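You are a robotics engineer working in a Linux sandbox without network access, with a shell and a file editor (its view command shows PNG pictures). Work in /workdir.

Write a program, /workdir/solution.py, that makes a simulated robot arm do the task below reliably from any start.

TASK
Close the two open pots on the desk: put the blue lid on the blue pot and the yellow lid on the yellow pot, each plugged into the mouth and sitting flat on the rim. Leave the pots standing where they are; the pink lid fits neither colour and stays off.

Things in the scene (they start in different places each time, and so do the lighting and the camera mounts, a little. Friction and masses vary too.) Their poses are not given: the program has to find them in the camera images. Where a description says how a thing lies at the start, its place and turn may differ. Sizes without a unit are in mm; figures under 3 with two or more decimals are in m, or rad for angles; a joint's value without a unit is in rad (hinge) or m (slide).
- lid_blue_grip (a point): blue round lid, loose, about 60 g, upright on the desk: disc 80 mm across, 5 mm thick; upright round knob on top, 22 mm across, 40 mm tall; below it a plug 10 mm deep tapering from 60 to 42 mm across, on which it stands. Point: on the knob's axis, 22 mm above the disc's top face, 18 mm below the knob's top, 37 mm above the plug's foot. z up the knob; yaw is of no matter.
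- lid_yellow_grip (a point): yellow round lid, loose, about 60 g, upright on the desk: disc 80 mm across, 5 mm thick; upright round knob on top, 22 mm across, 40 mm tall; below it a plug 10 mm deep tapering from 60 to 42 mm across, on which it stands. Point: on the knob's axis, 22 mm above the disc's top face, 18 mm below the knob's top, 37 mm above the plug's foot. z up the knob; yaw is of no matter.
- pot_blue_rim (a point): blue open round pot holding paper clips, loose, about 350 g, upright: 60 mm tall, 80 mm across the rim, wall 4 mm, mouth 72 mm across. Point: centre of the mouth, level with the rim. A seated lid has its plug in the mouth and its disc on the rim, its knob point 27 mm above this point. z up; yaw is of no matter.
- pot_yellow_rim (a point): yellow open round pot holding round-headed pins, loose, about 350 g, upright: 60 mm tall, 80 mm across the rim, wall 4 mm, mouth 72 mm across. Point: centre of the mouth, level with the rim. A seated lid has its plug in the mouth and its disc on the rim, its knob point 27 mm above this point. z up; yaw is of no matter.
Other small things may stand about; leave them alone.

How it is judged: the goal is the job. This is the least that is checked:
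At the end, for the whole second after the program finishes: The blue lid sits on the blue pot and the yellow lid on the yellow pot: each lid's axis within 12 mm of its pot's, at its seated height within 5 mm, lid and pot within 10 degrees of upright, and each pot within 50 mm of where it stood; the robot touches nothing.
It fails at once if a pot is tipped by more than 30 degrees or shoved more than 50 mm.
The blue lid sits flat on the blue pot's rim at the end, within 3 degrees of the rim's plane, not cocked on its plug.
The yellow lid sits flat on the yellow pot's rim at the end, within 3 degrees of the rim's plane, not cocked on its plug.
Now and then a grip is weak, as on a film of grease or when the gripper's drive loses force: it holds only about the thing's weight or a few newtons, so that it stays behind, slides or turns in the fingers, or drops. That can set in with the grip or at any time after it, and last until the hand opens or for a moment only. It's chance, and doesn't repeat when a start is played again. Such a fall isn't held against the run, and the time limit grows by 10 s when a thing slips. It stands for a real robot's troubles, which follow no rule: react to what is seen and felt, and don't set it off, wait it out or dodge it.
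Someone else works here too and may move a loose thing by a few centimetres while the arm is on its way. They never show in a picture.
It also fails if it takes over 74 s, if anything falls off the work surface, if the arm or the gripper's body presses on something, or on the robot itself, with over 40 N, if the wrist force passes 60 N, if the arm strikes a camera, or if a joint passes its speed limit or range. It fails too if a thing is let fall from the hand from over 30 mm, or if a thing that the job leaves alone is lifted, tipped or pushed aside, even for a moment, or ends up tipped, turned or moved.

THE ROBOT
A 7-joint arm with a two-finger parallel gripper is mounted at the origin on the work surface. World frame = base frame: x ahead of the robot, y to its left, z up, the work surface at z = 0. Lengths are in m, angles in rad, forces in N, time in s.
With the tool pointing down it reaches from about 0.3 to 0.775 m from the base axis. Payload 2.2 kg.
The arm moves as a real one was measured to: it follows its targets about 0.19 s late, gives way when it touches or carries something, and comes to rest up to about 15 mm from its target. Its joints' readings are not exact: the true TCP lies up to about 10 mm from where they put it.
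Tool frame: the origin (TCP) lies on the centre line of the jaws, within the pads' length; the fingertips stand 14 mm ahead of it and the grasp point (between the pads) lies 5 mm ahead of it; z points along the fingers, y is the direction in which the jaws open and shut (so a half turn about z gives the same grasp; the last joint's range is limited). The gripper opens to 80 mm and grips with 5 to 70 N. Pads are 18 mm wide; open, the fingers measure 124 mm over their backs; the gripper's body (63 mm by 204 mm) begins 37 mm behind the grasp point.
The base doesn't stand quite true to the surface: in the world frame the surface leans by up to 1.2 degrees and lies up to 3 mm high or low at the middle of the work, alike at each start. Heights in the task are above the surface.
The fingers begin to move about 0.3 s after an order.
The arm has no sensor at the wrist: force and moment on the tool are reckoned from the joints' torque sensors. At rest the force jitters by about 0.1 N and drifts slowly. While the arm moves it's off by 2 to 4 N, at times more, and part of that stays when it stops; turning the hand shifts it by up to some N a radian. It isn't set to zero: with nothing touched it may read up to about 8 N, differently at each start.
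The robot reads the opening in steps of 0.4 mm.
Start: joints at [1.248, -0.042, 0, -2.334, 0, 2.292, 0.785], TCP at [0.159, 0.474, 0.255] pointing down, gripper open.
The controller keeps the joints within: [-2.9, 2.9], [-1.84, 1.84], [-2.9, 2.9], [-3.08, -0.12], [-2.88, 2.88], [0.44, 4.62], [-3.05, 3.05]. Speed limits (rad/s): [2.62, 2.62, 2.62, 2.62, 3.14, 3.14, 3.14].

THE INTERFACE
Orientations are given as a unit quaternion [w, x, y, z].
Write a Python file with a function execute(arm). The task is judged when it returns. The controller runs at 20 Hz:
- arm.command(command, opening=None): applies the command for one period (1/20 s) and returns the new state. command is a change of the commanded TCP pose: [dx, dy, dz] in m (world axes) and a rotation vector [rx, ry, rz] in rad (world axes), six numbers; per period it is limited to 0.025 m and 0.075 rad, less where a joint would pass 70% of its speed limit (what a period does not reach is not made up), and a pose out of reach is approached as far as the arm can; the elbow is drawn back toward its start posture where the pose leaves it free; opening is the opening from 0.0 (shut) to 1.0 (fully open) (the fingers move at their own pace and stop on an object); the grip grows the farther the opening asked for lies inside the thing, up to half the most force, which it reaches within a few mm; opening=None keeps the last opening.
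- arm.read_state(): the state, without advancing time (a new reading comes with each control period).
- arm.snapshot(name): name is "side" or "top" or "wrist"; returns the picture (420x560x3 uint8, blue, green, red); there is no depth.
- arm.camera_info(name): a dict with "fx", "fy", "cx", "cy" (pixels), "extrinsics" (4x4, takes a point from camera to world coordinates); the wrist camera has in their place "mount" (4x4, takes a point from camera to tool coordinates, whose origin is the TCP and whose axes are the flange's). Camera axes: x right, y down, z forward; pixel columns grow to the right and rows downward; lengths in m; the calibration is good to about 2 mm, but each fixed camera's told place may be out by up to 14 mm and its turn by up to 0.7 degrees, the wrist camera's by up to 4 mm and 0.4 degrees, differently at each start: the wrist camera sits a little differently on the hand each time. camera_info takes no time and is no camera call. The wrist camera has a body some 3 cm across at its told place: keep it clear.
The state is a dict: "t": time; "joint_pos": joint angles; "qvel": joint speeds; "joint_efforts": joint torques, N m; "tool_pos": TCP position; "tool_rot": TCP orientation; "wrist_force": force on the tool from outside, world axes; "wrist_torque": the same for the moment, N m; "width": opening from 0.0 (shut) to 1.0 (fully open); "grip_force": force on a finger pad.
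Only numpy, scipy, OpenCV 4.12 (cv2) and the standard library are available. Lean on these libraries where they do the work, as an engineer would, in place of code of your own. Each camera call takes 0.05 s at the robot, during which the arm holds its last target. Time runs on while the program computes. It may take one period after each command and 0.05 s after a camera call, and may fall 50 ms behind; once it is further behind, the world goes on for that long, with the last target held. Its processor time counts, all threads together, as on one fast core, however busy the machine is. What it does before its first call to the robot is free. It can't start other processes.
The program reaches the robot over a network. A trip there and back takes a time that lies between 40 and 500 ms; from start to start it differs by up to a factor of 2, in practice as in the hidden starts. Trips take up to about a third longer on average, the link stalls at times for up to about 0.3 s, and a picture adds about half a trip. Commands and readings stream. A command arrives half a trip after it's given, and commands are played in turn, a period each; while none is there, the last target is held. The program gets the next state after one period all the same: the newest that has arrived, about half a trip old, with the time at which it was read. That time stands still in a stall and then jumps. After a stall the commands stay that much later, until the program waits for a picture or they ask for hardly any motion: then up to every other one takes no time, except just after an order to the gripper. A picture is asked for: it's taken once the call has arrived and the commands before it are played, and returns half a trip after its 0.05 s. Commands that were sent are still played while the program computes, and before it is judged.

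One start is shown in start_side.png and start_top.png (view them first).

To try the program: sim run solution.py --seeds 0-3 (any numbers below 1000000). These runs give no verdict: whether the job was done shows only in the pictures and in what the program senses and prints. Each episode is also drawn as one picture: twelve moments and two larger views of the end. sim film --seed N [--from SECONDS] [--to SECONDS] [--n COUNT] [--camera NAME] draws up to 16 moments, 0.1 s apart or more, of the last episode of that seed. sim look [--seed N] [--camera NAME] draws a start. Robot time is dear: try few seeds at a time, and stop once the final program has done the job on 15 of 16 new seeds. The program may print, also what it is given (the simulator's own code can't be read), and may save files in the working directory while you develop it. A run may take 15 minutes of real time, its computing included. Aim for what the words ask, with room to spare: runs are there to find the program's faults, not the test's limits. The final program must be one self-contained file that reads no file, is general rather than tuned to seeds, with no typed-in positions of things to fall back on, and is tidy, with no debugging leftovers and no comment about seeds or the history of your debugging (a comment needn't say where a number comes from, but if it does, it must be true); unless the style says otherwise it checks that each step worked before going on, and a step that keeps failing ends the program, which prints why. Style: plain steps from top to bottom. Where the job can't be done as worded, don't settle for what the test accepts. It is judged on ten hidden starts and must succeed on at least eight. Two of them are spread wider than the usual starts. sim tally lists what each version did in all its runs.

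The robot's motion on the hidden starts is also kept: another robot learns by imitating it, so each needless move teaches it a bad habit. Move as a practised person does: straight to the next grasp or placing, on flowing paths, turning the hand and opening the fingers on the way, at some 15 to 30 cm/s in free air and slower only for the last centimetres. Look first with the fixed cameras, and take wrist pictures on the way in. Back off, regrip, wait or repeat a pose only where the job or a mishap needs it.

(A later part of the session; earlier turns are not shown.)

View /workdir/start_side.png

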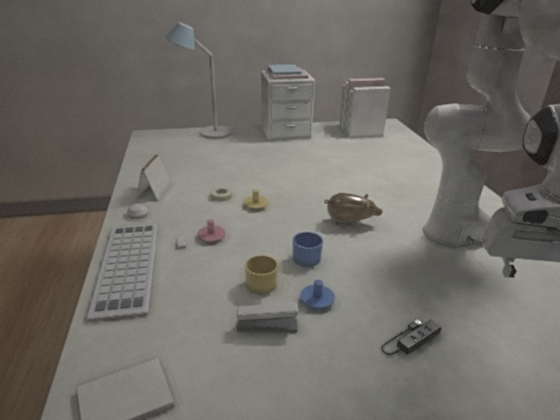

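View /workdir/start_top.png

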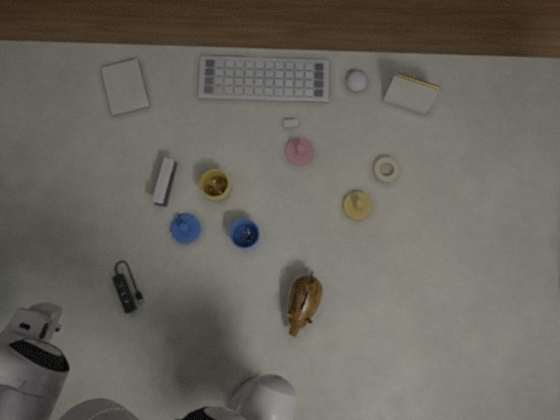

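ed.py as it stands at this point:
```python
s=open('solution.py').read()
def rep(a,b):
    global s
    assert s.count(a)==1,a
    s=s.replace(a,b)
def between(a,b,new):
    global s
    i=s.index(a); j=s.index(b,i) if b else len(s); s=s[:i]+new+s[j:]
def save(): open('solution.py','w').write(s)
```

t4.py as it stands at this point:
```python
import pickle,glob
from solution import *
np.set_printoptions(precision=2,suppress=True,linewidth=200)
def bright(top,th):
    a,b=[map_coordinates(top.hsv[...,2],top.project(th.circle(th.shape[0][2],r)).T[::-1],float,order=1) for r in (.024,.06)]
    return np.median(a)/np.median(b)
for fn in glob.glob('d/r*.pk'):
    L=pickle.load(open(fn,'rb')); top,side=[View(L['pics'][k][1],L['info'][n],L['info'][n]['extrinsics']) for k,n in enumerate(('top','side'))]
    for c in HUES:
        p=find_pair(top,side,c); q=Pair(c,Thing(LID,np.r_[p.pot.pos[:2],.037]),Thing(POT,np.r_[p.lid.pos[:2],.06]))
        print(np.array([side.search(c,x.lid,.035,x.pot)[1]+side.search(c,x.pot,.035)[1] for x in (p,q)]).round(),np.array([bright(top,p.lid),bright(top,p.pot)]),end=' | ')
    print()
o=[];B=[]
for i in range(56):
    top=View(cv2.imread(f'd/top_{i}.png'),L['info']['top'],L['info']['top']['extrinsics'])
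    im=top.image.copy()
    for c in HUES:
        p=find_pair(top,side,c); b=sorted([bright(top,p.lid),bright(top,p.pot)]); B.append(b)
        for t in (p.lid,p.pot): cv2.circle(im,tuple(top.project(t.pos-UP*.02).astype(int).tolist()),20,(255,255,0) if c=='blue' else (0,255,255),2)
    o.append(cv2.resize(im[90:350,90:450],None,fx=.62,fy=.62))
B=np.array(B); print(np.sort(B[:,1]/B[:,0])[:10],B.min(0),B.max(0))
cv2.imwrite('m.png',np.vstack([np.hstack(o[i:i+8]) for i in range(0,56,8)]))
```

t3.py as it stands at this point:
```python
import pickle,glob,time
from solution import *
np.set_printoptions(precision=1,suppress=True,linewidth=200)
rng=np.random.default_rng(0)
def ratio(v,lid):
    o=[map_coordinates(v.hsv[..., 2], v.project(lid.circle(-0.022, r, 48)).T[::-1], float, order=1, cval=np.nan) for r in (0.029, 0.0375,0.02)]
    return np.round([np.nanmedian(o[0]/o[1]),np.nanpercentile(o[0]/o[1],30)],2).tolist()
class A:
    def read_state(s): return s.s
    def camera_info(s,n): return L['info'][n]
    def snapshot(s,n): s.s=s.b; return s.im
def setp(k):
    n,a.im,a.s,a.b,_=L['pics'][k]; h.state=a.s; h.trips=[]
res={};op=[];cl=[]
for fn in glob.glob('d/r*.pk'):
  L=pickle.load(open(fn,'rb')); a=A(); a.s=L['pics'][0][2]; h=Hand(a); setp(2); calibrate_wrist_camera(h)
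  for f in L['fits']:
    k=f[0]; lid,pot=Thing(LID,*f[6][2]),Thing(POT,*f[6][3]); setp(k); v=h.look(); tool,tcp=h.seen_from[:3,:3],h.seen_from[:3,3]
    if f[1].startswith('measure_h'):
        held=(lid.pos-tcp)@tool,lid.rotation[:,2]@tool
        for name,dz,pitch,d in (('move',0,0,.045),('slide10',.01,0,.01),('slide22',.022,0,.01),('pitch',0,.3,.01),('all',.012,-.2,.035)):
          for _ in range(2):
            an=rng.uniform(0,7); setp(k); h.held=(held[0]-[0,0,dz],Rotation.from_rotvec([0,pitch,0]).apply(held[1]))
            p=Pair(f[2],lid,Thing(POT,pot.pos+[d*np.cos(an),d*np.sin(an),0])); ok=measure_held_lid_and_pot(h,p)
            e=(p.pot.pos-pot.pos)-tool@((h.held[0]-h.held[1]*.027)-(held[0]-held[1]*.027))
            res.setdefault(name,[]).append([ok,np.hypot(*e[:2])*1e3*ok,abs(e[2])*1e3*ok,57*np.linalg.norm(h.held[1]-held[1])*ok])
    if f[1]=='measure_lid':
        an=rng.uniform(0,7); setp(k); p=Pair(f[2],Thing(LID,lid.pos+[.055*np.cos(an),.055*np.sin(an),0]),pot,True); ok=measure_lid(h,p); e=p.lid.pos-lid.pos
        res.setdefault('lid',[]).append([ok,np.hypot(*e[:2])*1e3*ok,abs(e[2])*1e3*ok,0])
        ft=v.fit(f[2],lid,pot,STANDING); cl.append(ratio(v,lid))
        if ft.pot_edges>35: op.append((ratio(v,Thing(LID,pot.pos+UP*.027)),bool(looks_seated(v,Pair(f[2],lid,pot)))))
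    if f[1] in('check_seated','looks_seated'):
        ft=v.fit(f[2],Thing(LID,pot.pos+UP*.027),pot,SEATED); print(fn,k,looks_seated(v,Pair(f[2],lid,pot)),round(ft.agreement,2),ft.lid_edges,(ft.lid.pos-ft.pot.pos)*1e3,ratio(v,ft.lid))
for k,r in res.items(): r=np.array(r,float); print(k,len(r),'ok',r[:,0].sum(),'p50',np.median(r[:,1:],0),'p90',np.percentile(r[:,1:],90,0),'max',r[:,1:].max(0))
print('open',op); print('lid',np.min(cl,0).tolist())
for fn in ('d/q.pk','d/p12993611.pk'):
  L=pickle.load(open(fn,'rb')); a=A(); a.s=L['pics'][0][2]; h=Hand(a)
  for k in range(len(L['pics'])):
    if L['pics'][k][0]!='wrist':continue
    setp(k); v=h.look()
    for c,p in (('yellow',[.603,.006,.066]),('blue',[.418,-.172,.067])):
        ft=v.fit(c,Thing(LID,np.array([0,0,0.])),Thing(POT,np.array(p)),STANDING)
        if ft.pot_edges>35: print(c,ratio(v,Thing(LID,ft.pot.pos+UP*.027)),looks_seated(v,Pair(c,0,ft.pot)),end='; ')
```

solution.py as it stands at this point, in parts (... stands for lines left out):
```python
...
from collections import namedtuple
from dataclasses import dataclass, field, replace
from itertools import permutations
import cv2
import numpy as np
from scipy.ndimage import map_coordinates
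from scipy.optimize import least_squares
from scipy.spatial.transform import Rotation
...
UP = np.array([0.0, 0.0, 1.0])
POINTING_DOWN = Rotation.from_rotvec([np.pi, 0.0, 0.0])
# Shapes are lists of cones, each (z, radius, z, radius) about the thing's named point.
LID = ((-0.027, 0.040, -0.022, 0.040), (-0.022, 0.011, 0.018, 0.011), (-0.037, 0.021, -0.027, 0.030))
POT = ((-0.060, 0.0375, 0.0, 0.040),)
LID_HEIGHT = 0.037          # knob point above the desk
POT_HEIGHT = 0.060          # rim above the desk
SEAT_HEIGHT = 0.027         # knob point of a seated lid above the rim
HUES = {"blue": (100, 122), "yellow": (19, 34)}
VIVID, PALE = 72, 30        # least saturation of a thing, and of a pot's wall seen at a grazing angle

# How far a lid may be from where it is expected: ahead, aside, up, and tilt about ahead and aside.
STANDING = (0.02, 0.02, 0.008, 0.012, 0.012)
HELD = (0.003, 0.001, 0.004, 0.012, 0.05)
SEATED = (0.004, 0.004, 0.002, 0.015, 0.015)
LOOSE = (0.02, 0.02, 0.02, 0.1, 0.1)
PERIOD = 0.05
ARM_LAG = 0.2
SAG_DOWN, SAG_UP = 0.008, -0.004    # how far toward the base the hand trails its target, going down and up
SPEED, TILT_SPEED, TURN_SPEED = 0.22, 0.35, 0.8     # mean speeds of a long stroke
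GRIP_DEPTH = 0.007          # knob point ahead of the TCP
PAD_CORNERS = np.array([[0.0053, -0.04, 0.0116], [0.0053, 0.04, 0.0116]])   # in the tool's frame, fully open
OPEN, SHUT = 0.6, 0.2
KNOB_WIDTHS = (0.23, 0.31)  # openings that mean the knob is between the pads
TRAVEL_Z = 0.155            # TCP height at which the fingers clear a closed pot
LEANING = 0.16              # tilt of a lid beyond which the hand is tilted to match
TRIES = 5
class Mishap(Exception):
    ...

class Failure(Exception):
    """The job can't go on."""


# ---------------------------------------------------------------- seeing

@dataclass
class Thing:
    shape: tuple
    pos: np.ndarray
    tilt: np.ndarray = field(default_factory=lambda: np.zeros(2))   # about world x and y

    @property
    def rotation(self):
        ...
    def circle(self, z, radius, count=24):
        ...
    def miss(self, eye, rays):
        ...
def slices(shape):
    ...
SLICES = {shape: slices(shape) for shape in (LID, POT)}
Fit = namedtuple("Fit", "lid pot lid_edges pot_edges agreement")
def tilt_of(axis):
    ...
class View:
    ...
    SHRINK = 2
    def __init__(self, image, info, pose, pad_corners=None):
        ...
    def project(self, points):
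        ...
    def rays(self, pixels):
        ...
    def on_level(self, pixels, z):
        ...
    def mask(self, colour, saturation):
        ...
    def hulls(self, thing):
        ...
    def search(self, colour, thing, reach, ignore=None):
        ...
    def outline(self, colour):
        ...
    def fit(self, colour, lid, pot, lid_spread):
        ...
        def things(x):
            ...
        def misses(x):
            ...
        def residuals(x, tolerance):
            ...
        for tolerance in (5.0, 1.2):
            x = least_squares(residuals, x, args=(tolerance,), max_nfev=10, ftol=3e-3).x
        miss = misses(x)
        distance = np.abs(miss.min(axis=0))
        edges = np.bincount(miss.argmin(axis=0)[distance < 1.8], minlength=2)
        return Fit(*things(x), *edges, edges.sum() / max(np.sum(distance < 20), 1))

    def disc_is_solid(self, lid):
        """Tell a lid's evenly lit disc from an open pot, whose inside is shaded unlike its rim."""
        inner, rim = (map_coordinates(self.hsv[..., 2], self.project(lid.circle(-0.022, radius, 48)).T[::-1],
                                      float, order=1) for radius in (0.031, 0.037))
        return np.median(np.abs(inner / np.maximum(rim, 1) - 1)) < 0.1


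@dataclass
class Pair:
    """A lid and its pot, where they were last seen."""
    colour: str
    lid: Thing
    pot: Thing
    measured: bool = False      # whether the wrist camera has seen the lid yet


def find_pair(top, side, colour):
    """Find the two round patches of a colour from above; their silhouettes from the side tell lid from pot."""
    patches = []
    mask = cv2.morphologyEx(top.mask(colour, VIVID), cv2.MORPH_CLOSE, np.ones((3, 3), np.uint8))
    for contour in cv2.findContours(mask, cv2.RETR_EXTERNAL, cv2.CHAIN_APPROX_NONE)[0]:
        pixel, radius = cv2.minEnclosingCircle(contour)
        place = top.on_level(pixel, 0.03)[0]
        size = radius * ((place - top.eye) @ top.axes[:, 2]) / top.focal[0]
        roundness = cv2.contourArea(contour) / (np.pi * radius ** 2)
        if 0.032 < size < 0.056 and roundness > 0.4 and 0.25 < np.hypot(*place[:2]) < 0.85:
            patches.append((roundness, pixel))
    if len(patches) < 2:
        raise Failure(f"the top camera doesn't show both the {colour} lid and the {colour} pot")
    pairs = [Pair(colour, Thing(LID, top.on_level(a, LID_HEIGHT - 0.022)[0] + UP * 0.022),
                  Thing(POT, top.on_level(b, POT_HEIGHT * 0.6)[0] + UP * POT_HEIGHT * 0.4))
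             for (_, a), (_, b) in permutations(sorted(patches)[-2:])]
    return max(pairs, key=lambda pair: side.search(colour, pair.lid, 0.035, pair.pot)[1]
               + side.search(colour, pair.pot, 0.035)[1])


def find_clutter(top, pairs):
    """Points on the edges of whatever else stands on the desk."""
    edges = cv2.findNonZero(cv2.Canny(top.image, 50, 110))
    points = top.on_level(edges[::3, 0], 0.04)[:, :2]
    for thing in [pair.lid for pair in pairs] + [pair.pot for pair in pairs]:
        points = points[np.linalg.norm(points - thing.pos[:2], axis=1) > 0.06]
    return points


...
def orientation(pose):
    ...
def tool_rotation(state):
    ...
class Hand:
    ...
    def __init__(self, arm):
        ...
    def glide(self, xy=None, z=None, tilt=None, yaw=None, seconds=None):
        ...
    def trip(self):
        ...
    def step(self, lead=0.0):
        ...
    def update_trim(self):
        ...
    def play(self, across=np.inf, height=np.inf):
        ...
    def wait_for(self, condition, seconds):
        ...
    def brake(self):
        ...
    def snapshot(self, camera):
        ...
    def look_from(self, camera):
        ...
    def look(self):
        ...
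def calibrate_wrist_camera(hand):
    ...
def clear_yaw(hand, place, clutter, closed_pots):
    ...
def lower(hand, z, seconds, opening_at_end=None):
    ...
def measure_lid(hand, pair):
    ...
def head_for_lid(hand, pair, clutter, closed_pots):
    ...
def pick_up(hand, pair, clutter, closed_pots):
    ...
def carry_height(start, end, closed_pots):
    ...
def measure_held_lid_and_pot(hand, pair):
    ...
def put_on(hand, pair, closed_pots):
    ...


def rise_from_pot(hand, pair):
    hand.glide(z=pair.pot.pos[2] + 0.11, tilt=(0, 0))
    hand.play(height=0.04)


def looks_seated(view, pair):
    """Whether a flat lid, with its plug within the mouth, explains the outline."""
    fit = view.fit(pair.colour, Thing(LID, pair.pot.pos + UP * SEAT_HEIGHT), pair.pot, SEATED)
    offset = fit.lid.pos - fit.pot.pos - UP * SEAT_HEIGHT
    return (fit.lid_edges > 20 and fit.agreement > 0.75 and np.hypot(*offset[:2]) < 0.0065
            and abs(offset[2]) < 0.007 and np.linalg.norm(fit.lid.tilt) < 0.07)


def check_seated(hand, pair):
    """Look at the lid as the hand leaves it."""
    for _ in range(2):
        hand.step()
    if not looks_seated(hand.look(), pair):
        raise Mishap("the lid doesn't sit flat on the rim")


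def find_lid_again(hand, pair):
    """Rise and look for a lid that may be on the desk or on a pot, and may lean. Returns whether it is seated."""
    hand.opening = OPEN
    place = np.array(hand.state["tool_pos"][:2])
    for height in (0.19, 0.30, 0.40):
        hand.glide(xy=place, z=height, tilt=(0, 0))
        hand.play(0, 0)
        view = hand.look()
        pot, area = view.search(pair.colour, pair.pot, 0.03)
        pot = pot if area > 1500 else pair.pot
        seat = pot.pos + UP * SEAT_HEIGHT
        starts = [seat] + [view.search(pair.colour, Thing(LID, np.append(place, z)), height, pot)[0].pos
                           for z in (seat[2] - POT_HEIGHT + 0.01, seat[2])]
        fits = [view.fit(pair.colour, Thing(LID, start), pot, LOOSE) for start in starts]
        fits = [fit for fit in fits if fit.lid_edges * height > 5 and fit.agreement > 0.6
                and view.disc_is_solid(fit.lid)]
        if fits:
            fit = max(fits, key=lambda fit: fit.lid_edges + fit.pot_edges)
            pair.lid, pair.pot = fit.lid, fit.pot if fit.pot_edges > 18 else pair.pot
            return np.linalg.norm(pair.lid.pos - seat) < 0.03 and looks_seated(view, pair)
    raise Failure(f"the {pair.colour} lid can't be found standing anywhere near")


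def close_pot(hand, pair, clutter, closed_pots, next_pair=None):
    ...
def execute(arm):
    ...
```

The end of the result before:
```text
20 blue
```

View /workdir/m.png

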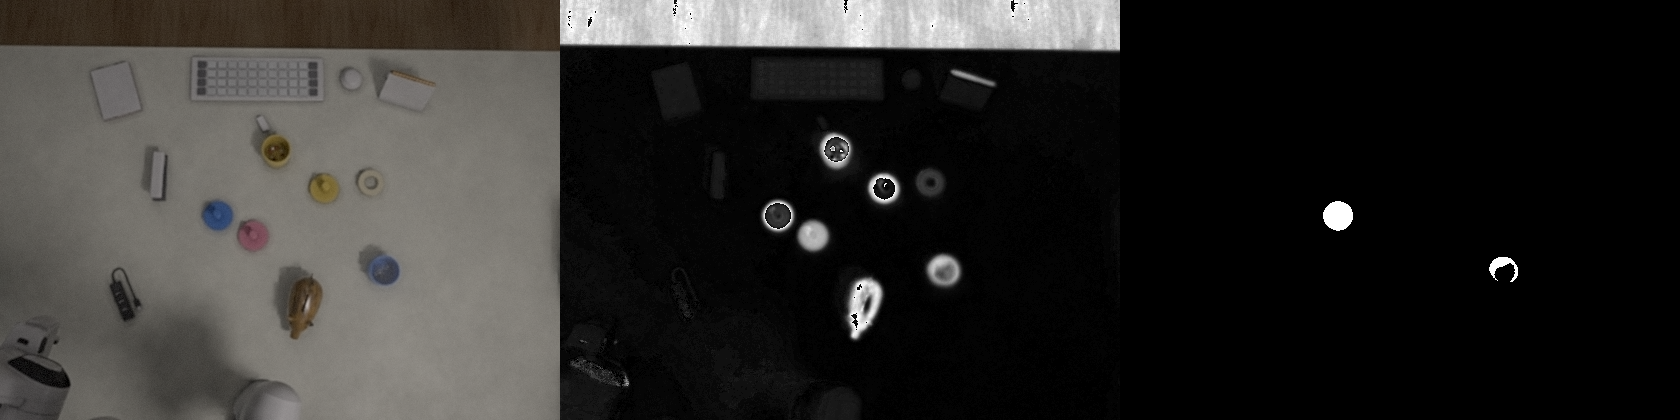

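```bash
cd /workdir; python3 - <<'E'
from ed import *
rep("VIVID, PALE = 72, 30        # least saturation of a thing, and of a pot's wall seen at a grazing angle","PALE = 28                   # least saturation of a pot's wall, seen at a grazing angle")
between("def find_pair(","def find_clutter",'''def round_patches(top, colour, saturation):
    """Centres of the lid-sized round patches of a colour within reach, the roundest first."""
    patches = []
    mask = cv2.morphologyEx(top.mask(colour, saturation), cv2.MORPH_CLOSE, np.ones((3, 3), np.uint8))
    for contour in cv2.findContours(mask, cv2.RETR_EXTERNAL, cv2.CHAIN_APPROX_NONE)[0]:
        pixel, radius = cv2.minEnclosingCircle(contour)
        place = top.on_level(pixel, 0.03)[0]
        size = radius * ((place - top.eye) @ top.axes[:, 2]) / top.focal[0]
        roundness = cv2.contourArea(contour) / (np.pi * radius ** 2)
        if 0.032 < size < 0.056 and roundness > 0.65 and 0.25 < np.hypot(*place[:2]) < 0.85:
            patches.append((roundness, pixel))
    return [pixel for _, pixel in sorted(patches, reverse=True)]


def find_pair(top, side, colour):
    """Find the lid and the pot of a colour. The pot is the one that is taller from the side and darker within."""
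    for saturation in (72, 58, 46, 36, 28):     # haze can wash the colours out
        patches = round_patches(top, colour, saturation)
        if len(patches) >= 2:
            break
    else:
        raise Failure(f"the top camera doesn't show both the {colour} lid and the {colour} pot")

    def shade(thing):
        return np.median(top.brightness(thing, 0, 0.024)) / np.median(top.brightness(thing, 0, 0.06))

    def likelihood(pair):
        covered = side.search(colour, pair.lid, 0.035, pair.pot)[1] + side.search(colour, pair.pot, 0.035)[1]
        return max(covered, 100) * shade(pair.lid) / shade(pair.pot)

    return max((Pair(colour, Thing(LID, top.on_level(a, LID_HEIGHT - 0.022)[0] + UP * 0.022),
                     Thing(POT, top.on_level(b, POT_HEIGHT * 0.6)[0] + UP * POT_HEIGHT * 0.4))
                for a, b in permutations(patches[:2])), key=likelihood)


''')
between("    def disc_is_solid","@dataclass\nclass Pair",'''    def brightness(self, thing, z, radius):
        """Brightness along a circle about the thing's axis."""
        pixels = self.project(thing.circle(z, radius, 48))
        return np.maximum(map_coordinates(self.hsv[..., 2], pixels.T[::-1], float, order=1), 1)

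    def disc_is_solid(self, lid):
        """Tell a lid's evenly lit disc from an open pot, whose inside is shaded unlike its rim."""
        ratio = self.brightness(lid, -0.022, 0.031) / self.brightness(lid, -0.022, 0.037)
        return np.median(np.abs(ratio - 1)) < 0.1


''')
save()
E
python3 t4.py | tail -1
python3 - <<'E' 2>&1 | grep -v -i warn
s=open('t3.py').read()
s=s[:s.index("for k,r in res.items()")]+"""
for k,r in res.items(): r=np.array(r,float); print(k,len(r),'ok',r[:,0].sum(),'p50',np.median(r[:,1:],0),'p90',np.percentile(r[:,1:],90,0),'max',r[:,1:].max(0))
"""
s=s.replace("return s.im","return cv2.addWeighted(cv2.GaussianBlur(s.im,(0,0),1.5),1-HZ,s.im,0,125*HZ)").replace(",('slide10',.01,0,.01),('slide22',.022,0,.01),('pitch',0,.3,.01),('all',.012,-.2,.035))",",)").replace("print(fn,k,looks","res.setdefault('seated',[]).append([looks_seated(v,Pair(f[2],lid,pot)),0,0,0]); (fn,k,looks")
for HZ in (0,.2,.4): print(HZ); exec(s)
E
```

View /workdir/m.png

```text
[1.25 1.27 1.28 1.3  1.31 1.33 1.37 1.38 1.39 1.43] [0.42 0.86] [0.83 1.1 ]
  return _nanquantile_unchecked(
0
lid 66 ok 64.0 p50 [1.6 2.1 0. ] p90 [4.7 3.3 0. ] max [16.6 21.8  0. ]
move 116 ok 116.0 p50 [0.1 0.4 0.7] p90 [0.4 0.8 1.6] max [1.5 1.8 2.7]
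seated 34 ok 29.0 p50 [0. 0. 0.] p90 [0. 0. 0.] max [0. 0. 0.]
0.2
lid 66 ok 64.0 p50 [1.6 1.4 0. ] p90 [3.8 2.7 0. ] max [15.7 20.1  0. ]
move 116 ok 114.0 p50 [0.1 0.2 0.6] p90 [0.5 0.7 1.2] max [1.3 1.6 2.4]
seated 34 ok 29.0 p50 [0. 0. 0.] p90 [0. 0. 0.] max [0. 0. 0.]
0.4
lid 66 ok 64.0 p50 [1.6 0.8 0. ] p90 [3.5 2.1 0. ] max [14.9 18.3  0. ]
move 116 ok 106.0 p50 [0.3 0.5 0.6] p90 [0.8 1.1 1.2] max [1.2 2.1 2.6]
seated 34 ok 28.0 p50 [0. 0. 0.] p90 [0. 0. 0.] max [0. 0. 0.]
```

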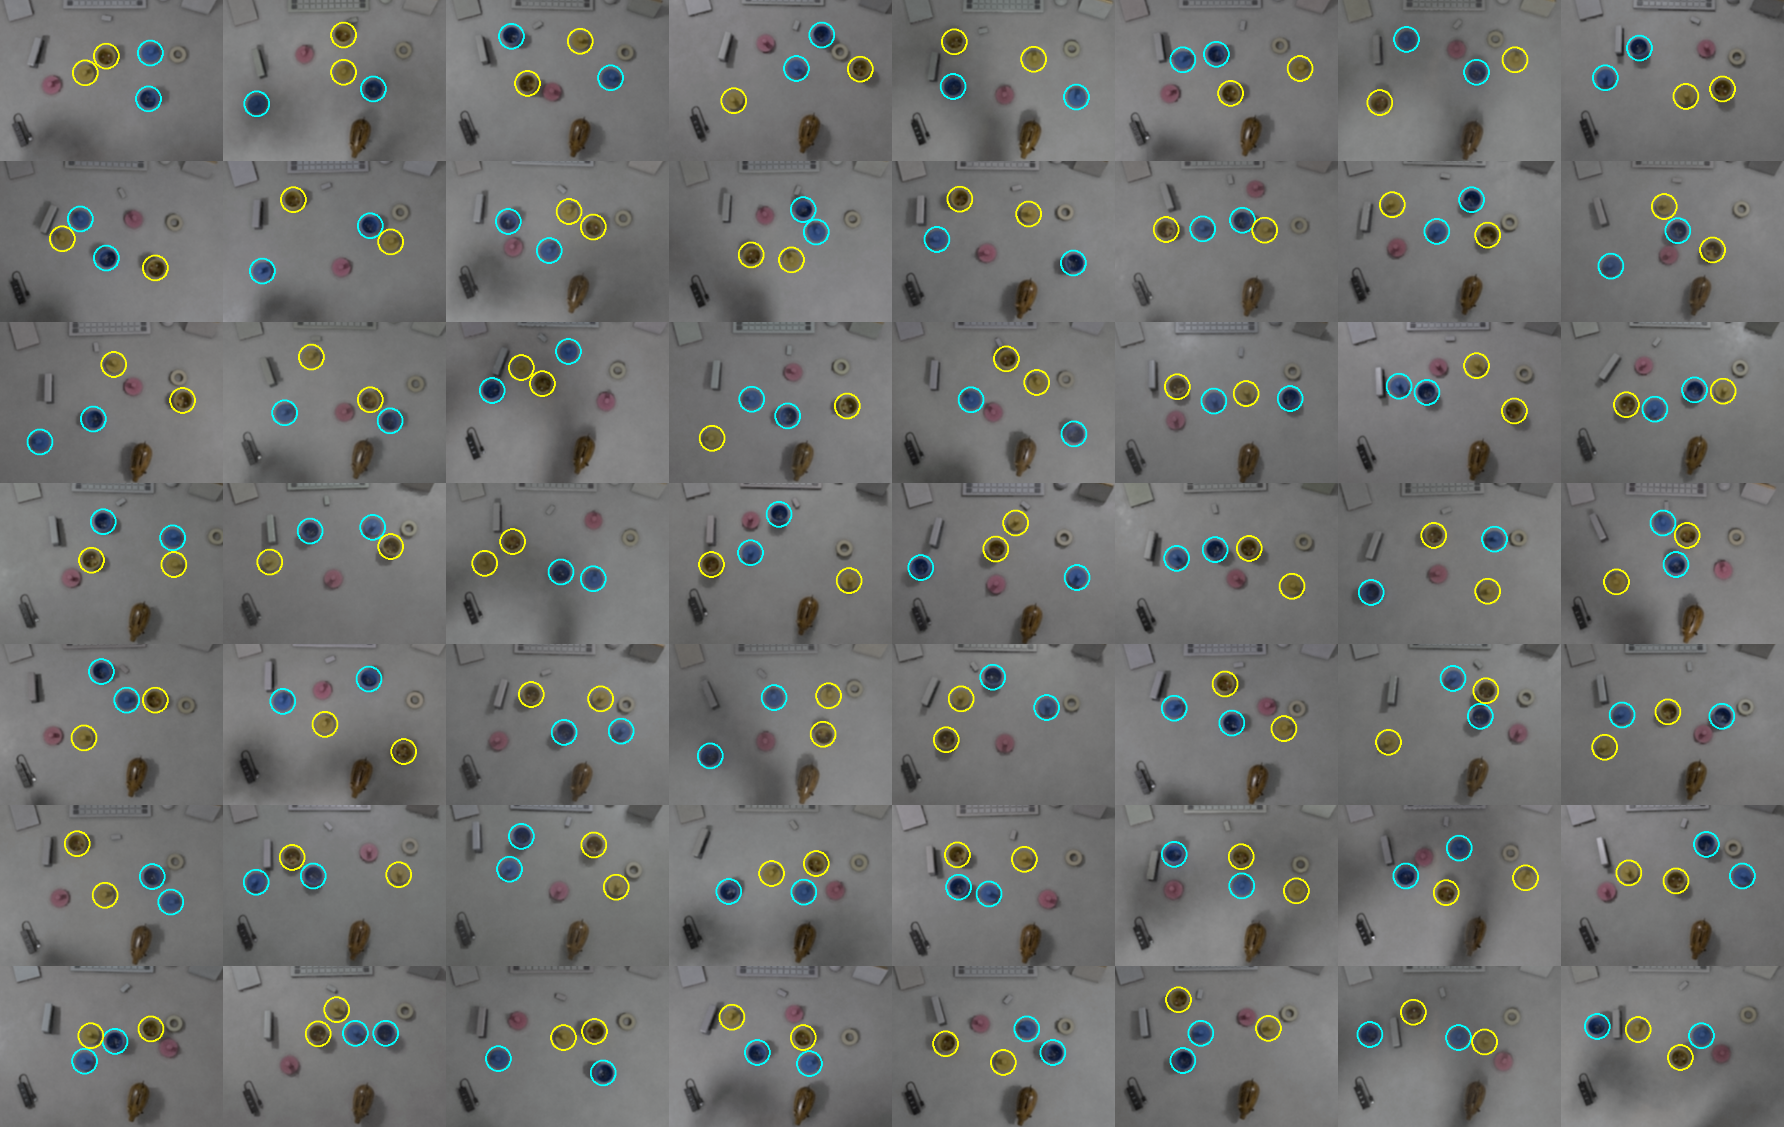

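```bash
cd /workdir; python3 - <<'E'
from ed import *
between("def looks_seated(","def find_lid_again",'''def looks_seated(view, pair):
    """Whether a flat lid, with its plug within the mouth, explains the outline."""
    fit = view.fit(pair.colour, Thing(LID, pair.pot.pos + UP * SEAT_HEIGHT), pair.pot, SEATED)
    offset = fit.lid.pos - fit.pot.pos - UP * SEAT_HEIGHT
    off_centre = np.hypot(*offset[:2])
    seated = (fit.lid_edges > 20 and fit.agreement > 0.75 and off_centre < 0.0065
              and abs(offset[2]) < 0.007 and np.linalg.norm(fit.lid.tilt) < 0.07)
    if seated:
        print(f"{pair.colour}: the lid is seated, {off_centre * 1000:.1f} mm off centre")
    return seated


def check_seated(hand, pair):
    """Look at the lid as the hand leaves it."""
    hand.play(height=0.015)
    if not looks_seated(hand.look(), pair):
        raise Mishap("the lid doesn't sit flat on the rim")


''')
save()
E
cat solution.py
```

```text
"""Put the blue and the yellow lid on their pots.

The fixed cameras tell roughly where the things are. On the way in, the wrist camera measures
lid and pot by fitting their known shapes to their outlines. The hand moves in smooth strokes
that overlap, so that corrections blend into the motion.
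"""
from collections import namedtuple
from dataclasses import dataclass, field, replace
from itertools import permutations

import cv2
import numpy as np
from scipy.ndimage import map_coordinates
from scipy.optimize import least_squares
from scipy.spatial.transform import Rotation

cv2.setNumThreads(1)

UP = np.array([0.0, 0.0, 1.0])
POINTING_DOWN = Rotation.from_rotvec([np.pi, 0.0, 0.0])

# Shapes are lists of cones, each (z, radius, z, radius) about the thing's named point.
LID = ((-0.027, 0.040, -0.022, 0.040), (-0.022, 0.011, 0.018, 0.011), (-0.037, 0.021, -0.027, 0.030))
POT = ((-0.060, 0.0375, 0.0, 0.040),)
LID_HEIGHT = 0.037          # knob point above the desk
POT_HEIGHT = 0.060          # rim above the desk
SEAT_HEIGHT = 0.027         # knob point of a seated lid above the rim
HUES = {"blue": (100, 122), "yellow": (19, 34)}
PALE = 28                   # least saturation of a pot's wall, seen at a grazing angle

# How far a lid may be from where it is expected: ahead, aside, up, and tilt about ahead and aside.
STANDING = (0.02, 0.02, 0.008, 0.012, 0.012)
HELD = (0.003, 0.001, 0.004, 0.012, 0.05)
SEATED = (0.004, 0.004, 0.002, 0.015, 0.015)
LOOSE = (0.02, 0.02, 0.02, 0.1, 0.1)

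PERIOD = 0.05
ARM_LAG = 0.2
SAG_DOWN, SAG_UP = 0.008, -0.004    # how far toward the base the hand trails its target, going down and up
SPEED, TILT_SPEED, TURN_SPEED = 0.22, 0.35, 0.8     # mean speeds of a long stroke
GRIP_DEPTH = 0.007          # knob point ahead of the TCP
PAD_CORNERS = np.array([[0.0053, -0.04, 0.0116], [0.0053, 0.04, 0.0116]])   # in the tool's frame, fully open
OPEN, SHUT = 0.6, 0.2
KNOB_WIDTHS = (0.23, 0.31)  # openings that mean the knob is between the pads
TRAVEL_Z = 0.155            # TCP height at which the fingers clear a closed pot
LEANING = 0.16              # tilt of a lid beyond which the hand is tilted to match
TRIES = 5


class Mishap(Exception):
    """A step went wrong in a way that another try may mend."""


class Failure(Exception):
    """The job can't go on."""


# ---------------------------------------------------------------- seeing

@dataclass
class Thing:
    shape: tuple
    pos: np.ndarray
    tilt: np.ndarray = field(default_factory=lambda: np.zeros(2))   # about world x and y

    @property
    def rotation(self):
        return cv2.Rodrigues(np.append(self.tilt, 0.0))[0]

    def circle(self, z, radius, count=24):
        angle = np.linspace(0, 2 * np.pi, count, endpoint=False)
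        local = np.c_[radius * np.cos(angle), radius * np.sin(angle), np.full(count, z)]
        return self.pos + local @ self.rotation.T

    def miss(self, eye, rays):
        """Angle by which each ray passes the outline; negative if it goes through the thing."""
        rotation = self.rotation
        eye, rays = (eye - self.pos) @ rotation, rays @ rotation
        z, radius = SLICES[self.shape]
        depth = (z - eye[2]) / rays[:, 2:]
        gap = np.hypot(eye[0] + depth * rays[:, :1], eye[1] + depth * rays[:, 1:2]) - radius
        return (gap / np.abs(depth)).min(axis=1)


def slices(shape):
    """Heights and radii of circles, at most 7 mm apart, that fill a shape."""
    return np.vstack([np.linspace(cone[:2], cone[2:], 2 + int((cone[2] - cone[0]) / 0.007))
                      for cone in shape]).T


SLICES = {shape: slices(shape) for shape in (LID, POT)}


# Fitted poses, the number of edge points each explains, and their share of all edge points near the two.
Fit = namedtuple("Fit", "lid pot lid_edges pot_edges agreement")


def tilt_of(axis):
    """The tilt that takes straight up to this axis."""
    return np.array([-axis[1], axis[0]]) / np.sinc(np.arccos(np.clip(axis[2], -1, 1)) / np.pi)


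class View:
    """A picture, balanced so that the desk is grey, and the pose it was taken from."""
    SHRINK = 2

    def __init__(self, image, info, pose, pad_corners=None):
        self.focal = np.array([info["fx"], info["fy"]])
        self.centre = np.array([info["cx"], info["cy"]])
        self.axes, self.eye = np.asarray(pose)[:3, :3], np.asarray(pose)[:3, 3]
        sample = image[::12, ::12].reshape(-1, 3).astype(float)
        desk = np.median(sample[np.ptp(sample, axis=1) < 0.25 * sample.max(axis=1)], axis=0)
        self.image = cv2.transform(cv2.blur(image, (3, 3)), np.diag(desk.mean() / desk))
        self.hsv = cv2.cvtColor(self.image, cv2.COLOR_BGR2HSV)
        self.hidden = np.zeros(image.shape[:2], bool)   # where the fingers are in the way
        if pad_corners is not None:
            (left, row), (right, _) = self.project(pad_corners).astype(int)
            self.hidden[row - 7:, :left + 14] = self.hidden[row - 7:, right - 14:] = True
            self.hidden[row - 7:] |= right - left < 110

    def project(self, points):
        local = (points - self.eye) @ self.axes
        return local[..., :2] / np.maximum(local[..., 2:], 0.02) * self.focal + self.centre

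    def rays(self, pixels):
        flat = (np.atleast_2d(pixels) - self.centre) / self.focal
        return np.c_[flat, np.ones(len(flat))] @ self.axes.T

    def on_level(self, pixels, z):
        rays = self.rays(pixels)
        return self.eye + rays * (z - self.eye[2]) / rays[:, 2:]

    def mask(self, colour, saturation):
        low, high = HUES[colour]
        return cv2.inRange(self.hsv, (low, saturation, 22), (high, 255, 255))

    def hulls(self, thing):
        """The thing's silhouette as convex polygons."""
        cones = [np.vstack([thing.circle(*cone[:2]), thing.circle(*cone[2:])]) for cone in thing.shape]
        return [cv2.convexHull(self.project(cone).astype(np.float32))[:, 0] for cone in cones]

    def search(self, colour, thing, reach, ignore=None):
        """Slide the silhouette up to `reach` sideways to where it best covers its colour.

        Returns the thing at that place and the net area covered, in pixels."""
        base = thing.pos + UP * thing.shape[0][0]
        if np.any(np.abs(self.project(base) - self.centre) > self.focal):
            return thing, 0.0
        small = np.s_[::self.SHRINK, ::self.SHRINK]
        score = np.clip((self.hsv[small][..., 1].astype(np.float32) - 45) / 30, -1, 1)
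        score[(self.mask(colour, PALE)[small] == 0) & (score > -0.3)] = -0.3
        score[self.hidden[small]] = 0
        for hull in self.hulls(ignore) if ignore else []:
            cv2.fillConvexPoly(score, np.rint(hull / self.SHRINK).astype(np.int32), 0)
        hulls = [np.rint(hull / self.SHRINK).astype(np.int32) for hull in self.hulls(thing)]
        left, top, width, height = cv2.boundingRect(np.vstack(hulls))
        template = np.zeros((height, width), np.float32)
        for hull in hulls:
            cv2.fillConvexPoly(template, hull - np.int32([left, top]), 1)
        margin = int(reach * self.focal[0] / np.linalg.norm(base - self.eye) / self.SHRINK)
        window = cv2.warpAffine(score, np.float32([[1, 0, margin - left], [0, 1, margin - top]]),
                                (width + 2 * margin, height + 2 * margin), flags=cv2.INTER_NEAREST)
        _, area, _, best = cv2.minMaxLoc(cv2.matchTemplate(window, template, cv2.TM_CCORR))
        found = self.on_level(self.project(base) + (np.array(best) - margin) * self.SHRINK, base[2])[0]
        return replace(thing, pos=thing.pos + found - base), area * self.SHRINK ** 2

    def outline(self, colour):
        """Rays through the edges of the patches of a colour, found to a fraction of a pixel."""
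        points, normals = [np.zeros((0, 2))], [np.zeros((0, 2))]
        for contour in cv2.findContours(self.mask(colour, PALE), cv2.RETR_EXTERNAL, cv2.CHAIN_APPROX_NONE)[0]:
            if cv2.contourArea(contour) > 500:
                contour = contour[:, 0].astype(float)
                along = (np.roll(contour, -4, axis=0) - np.roll(contour, 4, axis=0))[::5]
                points.append(contour[::5])
                normals.append(along[:, ::-1] * [-1, 1] / (np.linalg.norm(along, axis=1)[:, None] + 1e-9))
        points, normals = np.vstack(points), np.vstack(normals)
        inside = ((points > 6) & (points < np.array(self.image.shape[1::-1]) - 7)).all(axis=1)
        inside &= ~self.hidden[tuple(points.T[::-1].astype(int))]
        points, normals = points[inside], normals[inside]
        steps = np.arange(-4.0, 6.0)
        probes = (points[:, None] + steps[:, None] * normals[:, None]).transpose(2, 0, 1)[::-1]
        chroma = cv2.absdiff(self.image[..., 0], self.image[..., 2])
        drop = np.minimum(np.diff(map_coordinates(chroma, probes, float, order=1), axis=1), 0) ** 2
        offsets = drop @ (steps[1:] - 0.5) / (drop.sum(axis=1) + 1e-9)
        return self.rays(points + normals * offsets[:, None])

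    def fit(self, colour, lid, pot, lid_spread):
        """Fit lid and pot together to the outline of their colour, starting from the given poses."""
        rays = self.outline(colour)
        near = np.minimum(lid.miss(self.eye, rays), pot.miss(self.eye, rays)) * self.focal[0]
        rays = rays[np.abs(near) < 45]
        aside = self.axes[:2, 0] / np.linalg.norm(self.axes[:2, 0])
        frame = np.array([[-aside[1], aside[0]], aside])
        spread = np.r_[lid_spread, 0.02, 0.02, 0.002]

        def things(x):
            change = x * spread
            return (Thing(LID, lid.pos + np.append(change[:2] @ frame, change[2]), lid.tilt + change[3:5] @ frame),
                    Thing(POT, pot.pos + change[5:]))

        def misses(x):
            return np.array([thing.miss(self.eye, rays) for thing in things(x)]) * self.focal[0]

        def residuals(x, tolerance):
            miss = misses(x).min(axis=0) / tolerance
            return np.r_[np.sign(miss) * np.sqrt(2 * np.log1p(miss ** 2)), x]     # stray edges count for little

        x = np.zeros(8)
        for tolerance in (5.0, 1.2):
            x = least_squares(residuals, x, args=(tolerance,), max_nfev=10, ftol=3e-3).x
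        miss = misses(x)
        distance = np.abs(miss.min(axis=0))
        edges = np.bincount(miss.argmin(axis=0)[distance < 1.8], minlength=2)
        return Fit(*things(x), *edges, edges.sum() / max(np.sum(distance < 20), 1))

    def brightness(self, thing, z, radius):
        """Brightness along a circle about the thing's axis."""
        pixels = self.project(thing.circle(z, radius, 48))
        return np.maximum(map_coordinates(self.hsv[..., 2], pixels.T[::-1], float, order=1), 1)

    def disc_is_solid(self, lid):
        """Tell a lid's evenly lit disc from an open pot, whose inside is shaded unlike its rim."""
        ratio = self.brightness(lid, -0.022, 0.031) / self.brightness(lid, -0.022, 0.037)
        return np.median(np.abs(ratio - 1)) < 0.1


@dataclass
class Pair:
    """A lid and its pot, where they were last seen."""
    colour: str
    lid: Thing
    pot: Thing
    measured: bool = False      # whether the wrist camera has seen the lid yet


def round_patches(top, colour, saturation):
    """Centres of the lid-sized round patches of a colour within reach, the roundest first."""
    patches = []
    mask = cv2.morphologyEx(top.mask(colour, saturation), cv2.MORPH_CLOSE, np.ones((3, 3), np.uint8))
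    for contour in cv2.findContours(mask, cv2.RETR_EXTERNAL, cv2.CHAIN_APPROX_NONE)[0]:
        pixel, radius = cv2.minEnclosingCircle(contour)
        place = top.on_level(pixel, 0.03)[0]
        size = radius * ((place - top.eye) @ top.axes[:, 2]) / top.focal[0]
        roundness = cv2.contourArea(contour) / (np.pi * radius ** 2)
        if 0.032 < size < 0.056 and roundness > 0.65 and 0.25 < np.hypot(*place[:2]) < 0.85:
            patches.append((roundness, pixel))
    return [pixel for _, pixel in sorted(patches, reverse=True)]


def find_pair(top, side, colour):
    """Find the lid and the pot of a colour. The pot is the one that is taller from the side and darker within."""
    for saturation in (72, 58, 46, 36, 28):     # haze can wash the colours out
        patches = round_patches(top, colour, saturation)
        if len(patches) >= 2:
            break
    else:
        raise Failure(f"the top camera doesn't show both the {colour} lid and the {colour} pot")

    def shade(thing):
        return np.median(top.brightness(thing, 0, 0.024)) / np.median(top.brightness(thing, 0, 0.06))

    def likelihood(pair):
        covered = side.search(colour, pair.lid, 0.035, pair.pot)[1] + side.search(colour, pair.pot, 0.035)[1]
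        return max(covered, 100) * shade(pair.lid) / shade(pair.pot)

    return max((Pair(colour, Thing(LID, top.on_level(a, LID_HEIGHT - 0.022)[0] + UP * 0.022),
                     Thing(POT, top.on_level(b, POT_HEIGHT * 0.6)[0] + UP * POT_HEIGHT * 0.4))
                for a, b in permutations(patches[:2])), key=likelihood)


def find_clutter(top, pairs):
    """Points on the edges of whatever else stands on the desk."""
    edges = cv2.findNonZero(cv2.Canny(top.image, 50, 110))
    points = top.on_level(edges[::3, 0], 0.04)[:, :2]
    for thing in [pair.lid for pair in pairs] + [pair.pot for pair in pairs]:
        points = points[np.linalg.norm(points - thing.pos[:2], axis=1) > 0.06]
    return points


# ---------------------------------------------------------------- moving

def orientation(pose):
    return Rotation.from_rotvec([pose[3], pose[4], 0]) * Rotation.from_rotvec(UP * pose[5]) * POINTING_DOWN


def tool_rotation(state):
    return Rotation.from_quat(np.roll(state["tool_rot"], -1))


class Hand:
    """Plays overlapping strokes. A pose is [x, y, z, tilt about x, tilt about y, yaw]."""

    def __init__(self, arm):
        self.arm = arm
        self.state = arm.read_state()
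        heading = tool_rotation(self.state).as_matrix()[:, 0]
        self.goal = np.r_[self.state["tool_pos"], 0, 0, np.arctan2(heading[1], heading[0])]
        self.pose = self.goal.copy()    # how far the strokes have got
        self.strokes = []               # [change of pose, periods in all, periods played]
        self.trim = np.zeros(2)         # makes up for the arm settling beside its target
        self.sent = [np.r_[self.state["t"], self.goal]]
        self.opening = 1.0
        self.trips = []                 # network round trips, as timed by the camera calls
        self.behind = 0.0               # periods of stroke to make up after a picture
        self.held = None                # knob point and axis of a gripped lid, in the tool's frame
        self.mount = np.array(arm.camera_info("wrist")["mount"])
        self.seen_from = np.eye(4)      # the tool's pose at the last wrist picture

    def glide(self, xy=None, z=None, tilt=None, yaw=None, seconds=None):
        """Start a stroke to a new goal, on top of those still playing."""
        goal = self.goal.copy()
        for part, value in ((slice(0, 2), xy), (2, z), (slice(3, 5), tilt), (5, yaw)):
< truncated lines 313-350 >
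...np.linalg.norm(after - before) / 0.2
        rising = self.goal[2] - self.pose[2] > 0.02
        trust = 0 if rising else 1 / (1 + (speed / 0.05) ** 4)
        measured = np.clip(due - self.state["tool_pos"][:2], -0.025, 0.025)
        usual = (SAG_UP if rising else SAG_DOWN) * due / np.linalg.norm(due)
        self.trim += 0.2 * (trust * measured + (1 - trust) * usual - self.trim)

    def play(self, across=np.inf, height=np.inf):
        """Play on until the strokes are this near their goal, sideways and in height."""
        while self.strokes and (np.linalg.norm((self.goal - self.pose)[:2]) > across
                                or abs(self.goal[2] - self.pose[2]) > height):
            self.step()

    def wait_for(self, condition, seconds):
        for _ in range(round((seconds + self.trip) / PERIOD)):
            if condition(self.state):
                return True
            self.step()
        return False

    def brake(self):
        """Drop the strokes that are playing and ease to a stop."""
        velocity = sum((6 * change * played * (periods - played) / periods ** 3
                        for change, periods, played in self.strokes), np.zeros(6))
        self.strokes = [[4 * velocity, 6, 3]]
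        self.goal = self.pose + 2 * velocity

    def snapshot(self, camera):
        """Returns the picture, the state before it, and how far through the call it was taken."""
        before = self.state
        image = self.arm.snapshot(camera)
        self.state = self.arm.read_state()
        # The call lasts 0.05 s and a trip and a half; the picture dates from just before the first trip ends.
        took = max(self.state["t"] - before["t"], PERIOD)
        self.trips.append((took - PERIOD) / 1.5)
        return image, before, max(self.trips[-1] - 0.016, 0) / took

    def look_from(self, camera):
        info = self.arm.camera_info(camera)
        return View(self.snapshot(camera)[0], info, info["extrinsics"])

    def look(self):
        """Take a wrist picture. The target is held meanwhile, so it is sent ahead to keep the arm flowing."""
        if self.strokes:
            self.step(lead=min((PERIOD + 1.5 * self.trip) / PERIOD / 2, 2.0))
        image, before, share = self.snapshot("wrist")
        moved = np.linalg.norm(np.subtract(self.state["tool_pos"], before["tool_pos"]))
        if self.trips[-1] > 1.4 * self.trip + 0.02 and moved > 0.005:
            image, before, share = self.snapshot("wrist")       # a stall leaves the picture's pose in doubt
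        self.seen_from[:3, 3] = (1 - share) * np.array(before["tool_pos"]) + share * np.array(self.state["tool_pos"])
        self.seen_from[:3, :3] = Rotation.concatenate([tool_rotation(before), tool_rotation(self.state)]).mean(
            [1 - share, share]).as_matrix()
        pads = PAD_CORNERS * [1, self.state["width"], 1] @ self.seen_from[:3, :3].T + self.seen_from[:3, 3]
        return View(image, self.arm.camera_info("wrist"), self.seen_from @ self.mount, pads)


def calibrate_wrist_camera(hand):
    """Correct the camera's told place on the hand by where it sees the corners of the open pads."""
    view = hand.look()
    expected = PAD_CORNERS @ hand.seen_from[:3, :3].T + hand.seen_from[:3, 3]
    shade = cv2.blur(np.log(view.hsv[..., 2].astype(np.float32) + 10), (5, 5))
    corners = []
    for (column, row), inward in zip(view.project(expected).astype(int), (1, -1)):
        rows, columns = np.mgrid[row - 25:row + 25, column - 22:column + 22]
        top_edge = sum(shade[rows - 3, columns - inward * k] - shade[rows + 2, columns - inward * k]
                       for k in (3, 8, 13)) / 3
        side_edge = shade[rows + 3, columns + inward * 3] - shade[rows + 3, columns - inward * 2]
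        best = np.argmax(np.maximum(top_edge, 0) * np.maximum(side_edge, 0))
        corners.append([columns.flat[best] + 0.5 * inward, rows.flat[best] - 0.5])
    left, right = view.rays(corners)
    seen = view.eye + (left + right) / 2 * 0.08 / np.linalg.norm(right - left)
    shift = (expected.mean(axis=0) - seen) @ hand.seen_from[:3, :3]
    if np.linalg.norm(shift) < 0.0065 and abs(corners[0][1] - corners[1][1]) < 6:
        hand.mount[:3, 3] += shift
    else:
        print("The pads don't show clearly; keeping the wrist camera's told place.")


def clear_yaw(hand, place, clutter, closed_pots):
    """The least turn of the hand that keeps its body and camera away from the things around a lid."""
    rims = [pot.circle(0, radius)[:, :2] for pot in closed_pots for radius in (0.0, 0.0, 0.011, 0.040)]
    points = np.vstack([clutter] + rims) - place[:2]
    points = points[np.linalg.norm(points, axis=1) < 0.15]
    yaws = hand.goal[5] + np.radians(np.arange(-90, 91, 10))
    yaws = yaws[np.abs(yaws - np.arctan2(place[1], place[0]) - 0.3) < 2.1]     # the last joint's range
    cos, sin = np.cos(yaws)[:, None], np.sin(yaws)[:, None]
    ahead, aside = cos * points[:, 0] + sin * points[:, 1], sin * points[:, 0] - cos * points[:, 1]
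    body = np.maximum(np.abs(ahead) - 0.032, np.abs(aside) - 0.102)
    camera = np.hypot(ahead - 0.074, aside - 0.014) - 0.015
    crowding = np.clip(1 - np.minimum(body, camera) / 0.025, 0, 2).sum(axis=1)
    return yaws[np.argmin(crowding + 25 * np.abs(yaws - hand.goal[5]))]


def lower(hand, z, seconds, opening_at_end=None):
    """Go down the last centimetres, and stop if the hand meets something on the way."""
    hand.glide(z=z, seconds=seconds)
    forces = []
    while hand.strokes:
        if opening_at_end is not None and hand.pose[2] - z < 0.006:
            hand.opening = opening_at_end       # the fingers start later than the arm arrives
        hand.step()
        forces.append(hand.state["wrist_force"][2])
        if min(forces[-2:]) - np.median(forces) > 9:
            raise Mishap("the hand met something on its way down")


# ---------------------------------------------------------------- the steps

def measure_lid(hand, pair):
    """Returns whether the lid shows."""
    view = hand.look()
    on_its_pot = np.linalg.norm((pair.lid.pos - pair.pot.pos)[:2]) < 0.05
    lid = pair.lid if on_its_pot else view.search(pair.colour, pair.lid, 0.075, pair.pot)[0]
    fit = view.fit(pair.colour, lid, pair.pot, STANDING)
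    if fit.lid_edges < 25:
        return False
    if not pair.measured:
        # The desk is about as high under the pot as under the lid.
        pair.pot.pos[2] += fit.lid.pos[2] - pair.lid.pos[2]
    if fit.pot_edges > 45:
        pair.pot = fit.pot
    pair.lid, pair.measured = fit.lid, True
    return True


def head_for_lid(hand, pair, clutter, closed_pots):
    hand.opening = OPEN
    hand.glide(xy=pair.lid.pos[:2], z=max(TRAVEL_Z, pair.lid.pos[2] + 0.09), tilt=(0, 0),
               yaw=clear_yaw(hand, pair.lid.pos, clutter, closed_pots))


def pick_up(hand, pair, clutter, closed_pots):
    """Fly to the lid, home in on it while coming down, and grip its knob."""
    head_for_lid(hand, pair, clutter, closed_pots)
    hand.play(across=0.05)
    for _ in range(TRIES):
        if not measure_lid(hand, pair):
            if not hand.strokes:
                raise Mishap("the lid isn't where it was")
            hand.play(0, 0)
            continue
        tilt = pair.lid.tilt * (np.linalg.norm(pair.lid.tilt) > LEANING)
        axis = replace(pair.lid, tilt=tilt).rotation[:, 2]
        grip = pair.lid.pos + axis * GRIP_DEPTH
        above = grip + axis * 0.042
        if hand.goal[2] < above[2] + 0.01 and np.linalg.norm(above[:2] - hand.goal[:2]) < 0.009:
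            break
        hand.glide(xy=above[:2], tilt=tilt)
        hand.glide(z=above[2], seconds=0.75)
        hand.play(across=0.003, height=0.03)
    else:
        raise Mishap("the hand couldn't settle over the lid")
    hand.glide(xy=grip[:2], seconds=0.7 if tilt.any() else 0.3)
    lower(hand, grip[2], 0.7, opening_at_end=SHUT)
    hand.wait_for(lambda state: state["width"] < KNOB_WIDTHS[1] and state["grip_force"] > 2, 1.0)
    if not KNOB_WIDTHS[0] < hand.state["width"] < KNOB_WIDTHS[1]:
        raise Mishap("the fingers didn't close on the knob")
    # Closing centres the knob between the pads.
    hand.held = tool_rotation(hand.state).inv().apply(pair.lid.pos - hand.state["tool_pos"]) * [1, 0, 1], -UP


def carry_height(start, end, closed_pots):
    """Carry low, but pass over the knob of a closed pot that is near the way."""
    way = np.linspace(start[:2], end[:2], 20)
    near = any(np.linalg.norm(way - pot.pos[:2], axis=1).min() < 0.10 for pot in closed_pots)
    return end[2] + (0.115 if near else 0.085)


def measure_held_lid_and_pot(hand, pair):
    """Returns whether both show; the lid may hide the pot."""
    view = hand.look()
    tool, tcp = hand.seen_from[:3, :3], hand.seen_from[:3, 3]
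    lid = Thing(LID, tcp + tool @ hand.held[0], tilt_of(tool @ hand.held[1]))
    for _ in range(3):      # more than once only if the lid has slid in the fingers
        pot, area = view.search(pair.colour, pair.pot, 0.075, lid)
        fit = view.fit(pair.colour, lid, pot, HELD)
        slid, lid = np.linalg.norm(fit.lid.pos - lid.pos), fit.lid
        if slid < 0.004:
            break
    if fit.lid_edges < 15:
        return False
    hand.held = (lid.pos - tcp) @ tool, lid.rotation[:, 2] @ tool
    if area < 800 or fit.pot_edges < 18:
        return False
    pair.pot = fit.pot
    return True


def put_on(hand, pair, closed_pots):
    """Carry the lid to its pot, line the two up in the wrist camera, set the lid down and let go."""
    # The camera sees only what lies ahead of the lid, so the hand arrives a little short of the pot.
    ahead = np.array([np.cos(hand.goal[5]), np.sin(hand.goal[5])])
    way = pair.pot.pos[:2] - hand.goal[:2]
    backward = way @ ahead < -0.3 * np.linalg.norm(way)
    height = carry_height(hand.goal, pair.pot.pos, closed_pots)
    hand.glide(z=height, tilt=(0, 0))
    hand.play(height=0.055)
    hand.glide(xy=pair.pot.pos[:2] - ahead * 0.008)
    hand.play(across=0.008 if backward else 0.04, height=0.005)
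    for _ in range(TRIES + 2):
        if not measure_held_lid_and_pot(hand, pair):
            if not hand.strokes:
                hand.glide(xy=hand.goal[:2] - ahead * 0.03, z=height)
            hand.play(0, 0)
            continue
        # A lid that has turned in the fingers is set level by tilting the hand.
        point, axis = hand.held
        lean = tilt_of(orientation(hand.goal).apply(axis))
        tilt = hand.goal[3:5] - lean * (np.linalg.norm(lean) > LEANING)
        seat = pair.pot.pos - orientation(np.r_[0, 0, 0, tilt, hand.goal[5]]).apply(point - axis * SEAT_HEIGHT)
        above = seat + UP * 0.028
        lined_up = np.linalg.norm(above[:2] - hand.goal[:2]) < 0.008 and np.allclose(tilt, hand.goal[3:5])
        if hand.goal[2] < above[2] + 0.01 and lined_up:
            break
        hand.glide(xy=above[:2], tilt=tilt)
        hand.glide(z=above[2], seconds=0.65)
        hand.play(across=0.002, height=0.01)
    else:
        raise Mishap("the hand couldn't line the lid up with the pot")
    hand.glide(xy=seat[:2], seconds=0.3)
    lower(hand, seat[2] - 0.003, 0.9)       # the arm gives way, and presses the lid home lightly
    pair.lid = Thing(LID, pair.pot.pos + UP * SEAT_HEIGHT)
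    hand.held, hand.opening = None, OPEN
    if not hand.wait_for(lambda state: state["width"] > KNOB_WIDTHS[1], 1.5):
        raise Failure("the fingers don't open")


def rise_from_pot(hand, pair):
    hand.glide(z=pair.pot.pos[2] + 0.11, tilt=(0, 0))
    hand.play(height=0.04)


def looks_seated(view, pair):
    """Whether a flat lid, with its plug within the mouth, explains the outline."""
    fit = view.fit(pair.colour, Thing(LID, pair.pot.pos + UP * SEAT_HEIGHT), pair.pot, SEATED)
    offset = fit.lid.pos - fit.pot.pos - UP * SEAT_HEIGHT
    off_centre = np.hypot(*offset[:2])
    seated = (fit.lid_edges > 20 and fit.agreement > 0.75 and off_centre < 0.0065
              and abs(offset[2]) < 0.007 and np.linalg.norm(fit.lid.tilt) < 0.07)
    if seated:
        print(f"{pair.colour}: the lid is seated, {off_centre * 1000:.1f} mm off centre")
    return seated


def check_seated(hand, pair):
    """Look at the lid as the hand leaves it."""
    hand.play(height=0.015)
    if not looks_seated(hand.look(), pair):
        raise Mishap("the lid doesn't sit flat on the rim")


def find_lid_again(hand, pair):
    """Rise and look for a lid that may be on the desk or on a pot, and may lean. Returns whether it is seated."""
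    hand.opening = OPEN
    place = np.array(hand.state["tool_pos"][:2])
    for height in (0.19, 0.30, 0.40):
        hand.glide(xy=place, z=height, tilt=(0, 0))
        hand.play(0, 0)
        view = hand.look()
        pot, area = view.search(pair.colour, pair.pot, 0.03)
        pot = pot if area > 1500 else pair.pot
        seat = pot.pos + UP * SEAT_HEIGHT
        starts = [seat] + [view.search(pair.colour, Thing(LID, np.append(place, z)), height, pot)[0].pos
                           for z in (seat[2] - POT_HEIGHT + 0.01, seat[2])]
        fits = [view.fit(pair.colour, Thing(LID, start), pot, LOOSE) for start in starts]
        fits = [fit for fit in fits if fit.lid_edges * height > 5 and fit.agreement > 0.6
                and view.disc_is_solid(fit.lid)]
        if fits:
            fit = max(fits, key=lambda fit: fit.lid_edges + fit.pot_edges)
            pair.lid, pair.pot = fit.lid, fit.pot if fit.pot_edges > 18 else pair.pot
            return np.linalg.norm(pair.lid.pos - seat) < 0.03 and looks_seated(view, pair)
    raise Failure(f"the {pair.colour} lid can't be found standing anywhere near")


def close_pot(hand, pair, clutter, closed_pots, next_pair=None):
    for _ in range(TRIES):
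        try:
            if not hand.held:
                pick_up(hand, pair, clutter, closed_pots)
            put_on(hand, pair, closed_pots)
            rise_from_pot(hand, pair)
            if next_pair:
                head_for_lid(hand, next_pair, clutter, [pair.pot])
            check_seated(hand, pair)
            return
        except Mishap as mishap:
            print(f"{pair.colour}: {mishap}")
            hand.brake()
        if not hand.held and find_lid_again(hand, pair):
            return
    raise Failure(f"the {pair.colour} lid isn't on its pot after {TRIES} tries")


def execute(arm):
    hand = Hand(arm)
    try:
        top, side = hand.look_from("top"), hand.look_from("side")
        calibrate_wrist_camera(hand)
        pairs = [find_pair(top, side, colour) for colour in HUES]
        clutter = find_clutter(top, pairs)
        first, second = min(permutations(pairs), key=lambda order: np.linalg.norm(order[0].lid.pos - hand.goal[:3])
                            + np.linalg.norm(order[1].lid.pos - order[0].pot.pos))
        close_pot(hand, first, clutter, [], second)
        close_pot(hand, second, clutter, [first.pot])
        hand.play(0, 0)
        print("Both pots are closed.")
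    except Failure as failure:
        print(f"Stopped: {failure}.")
```

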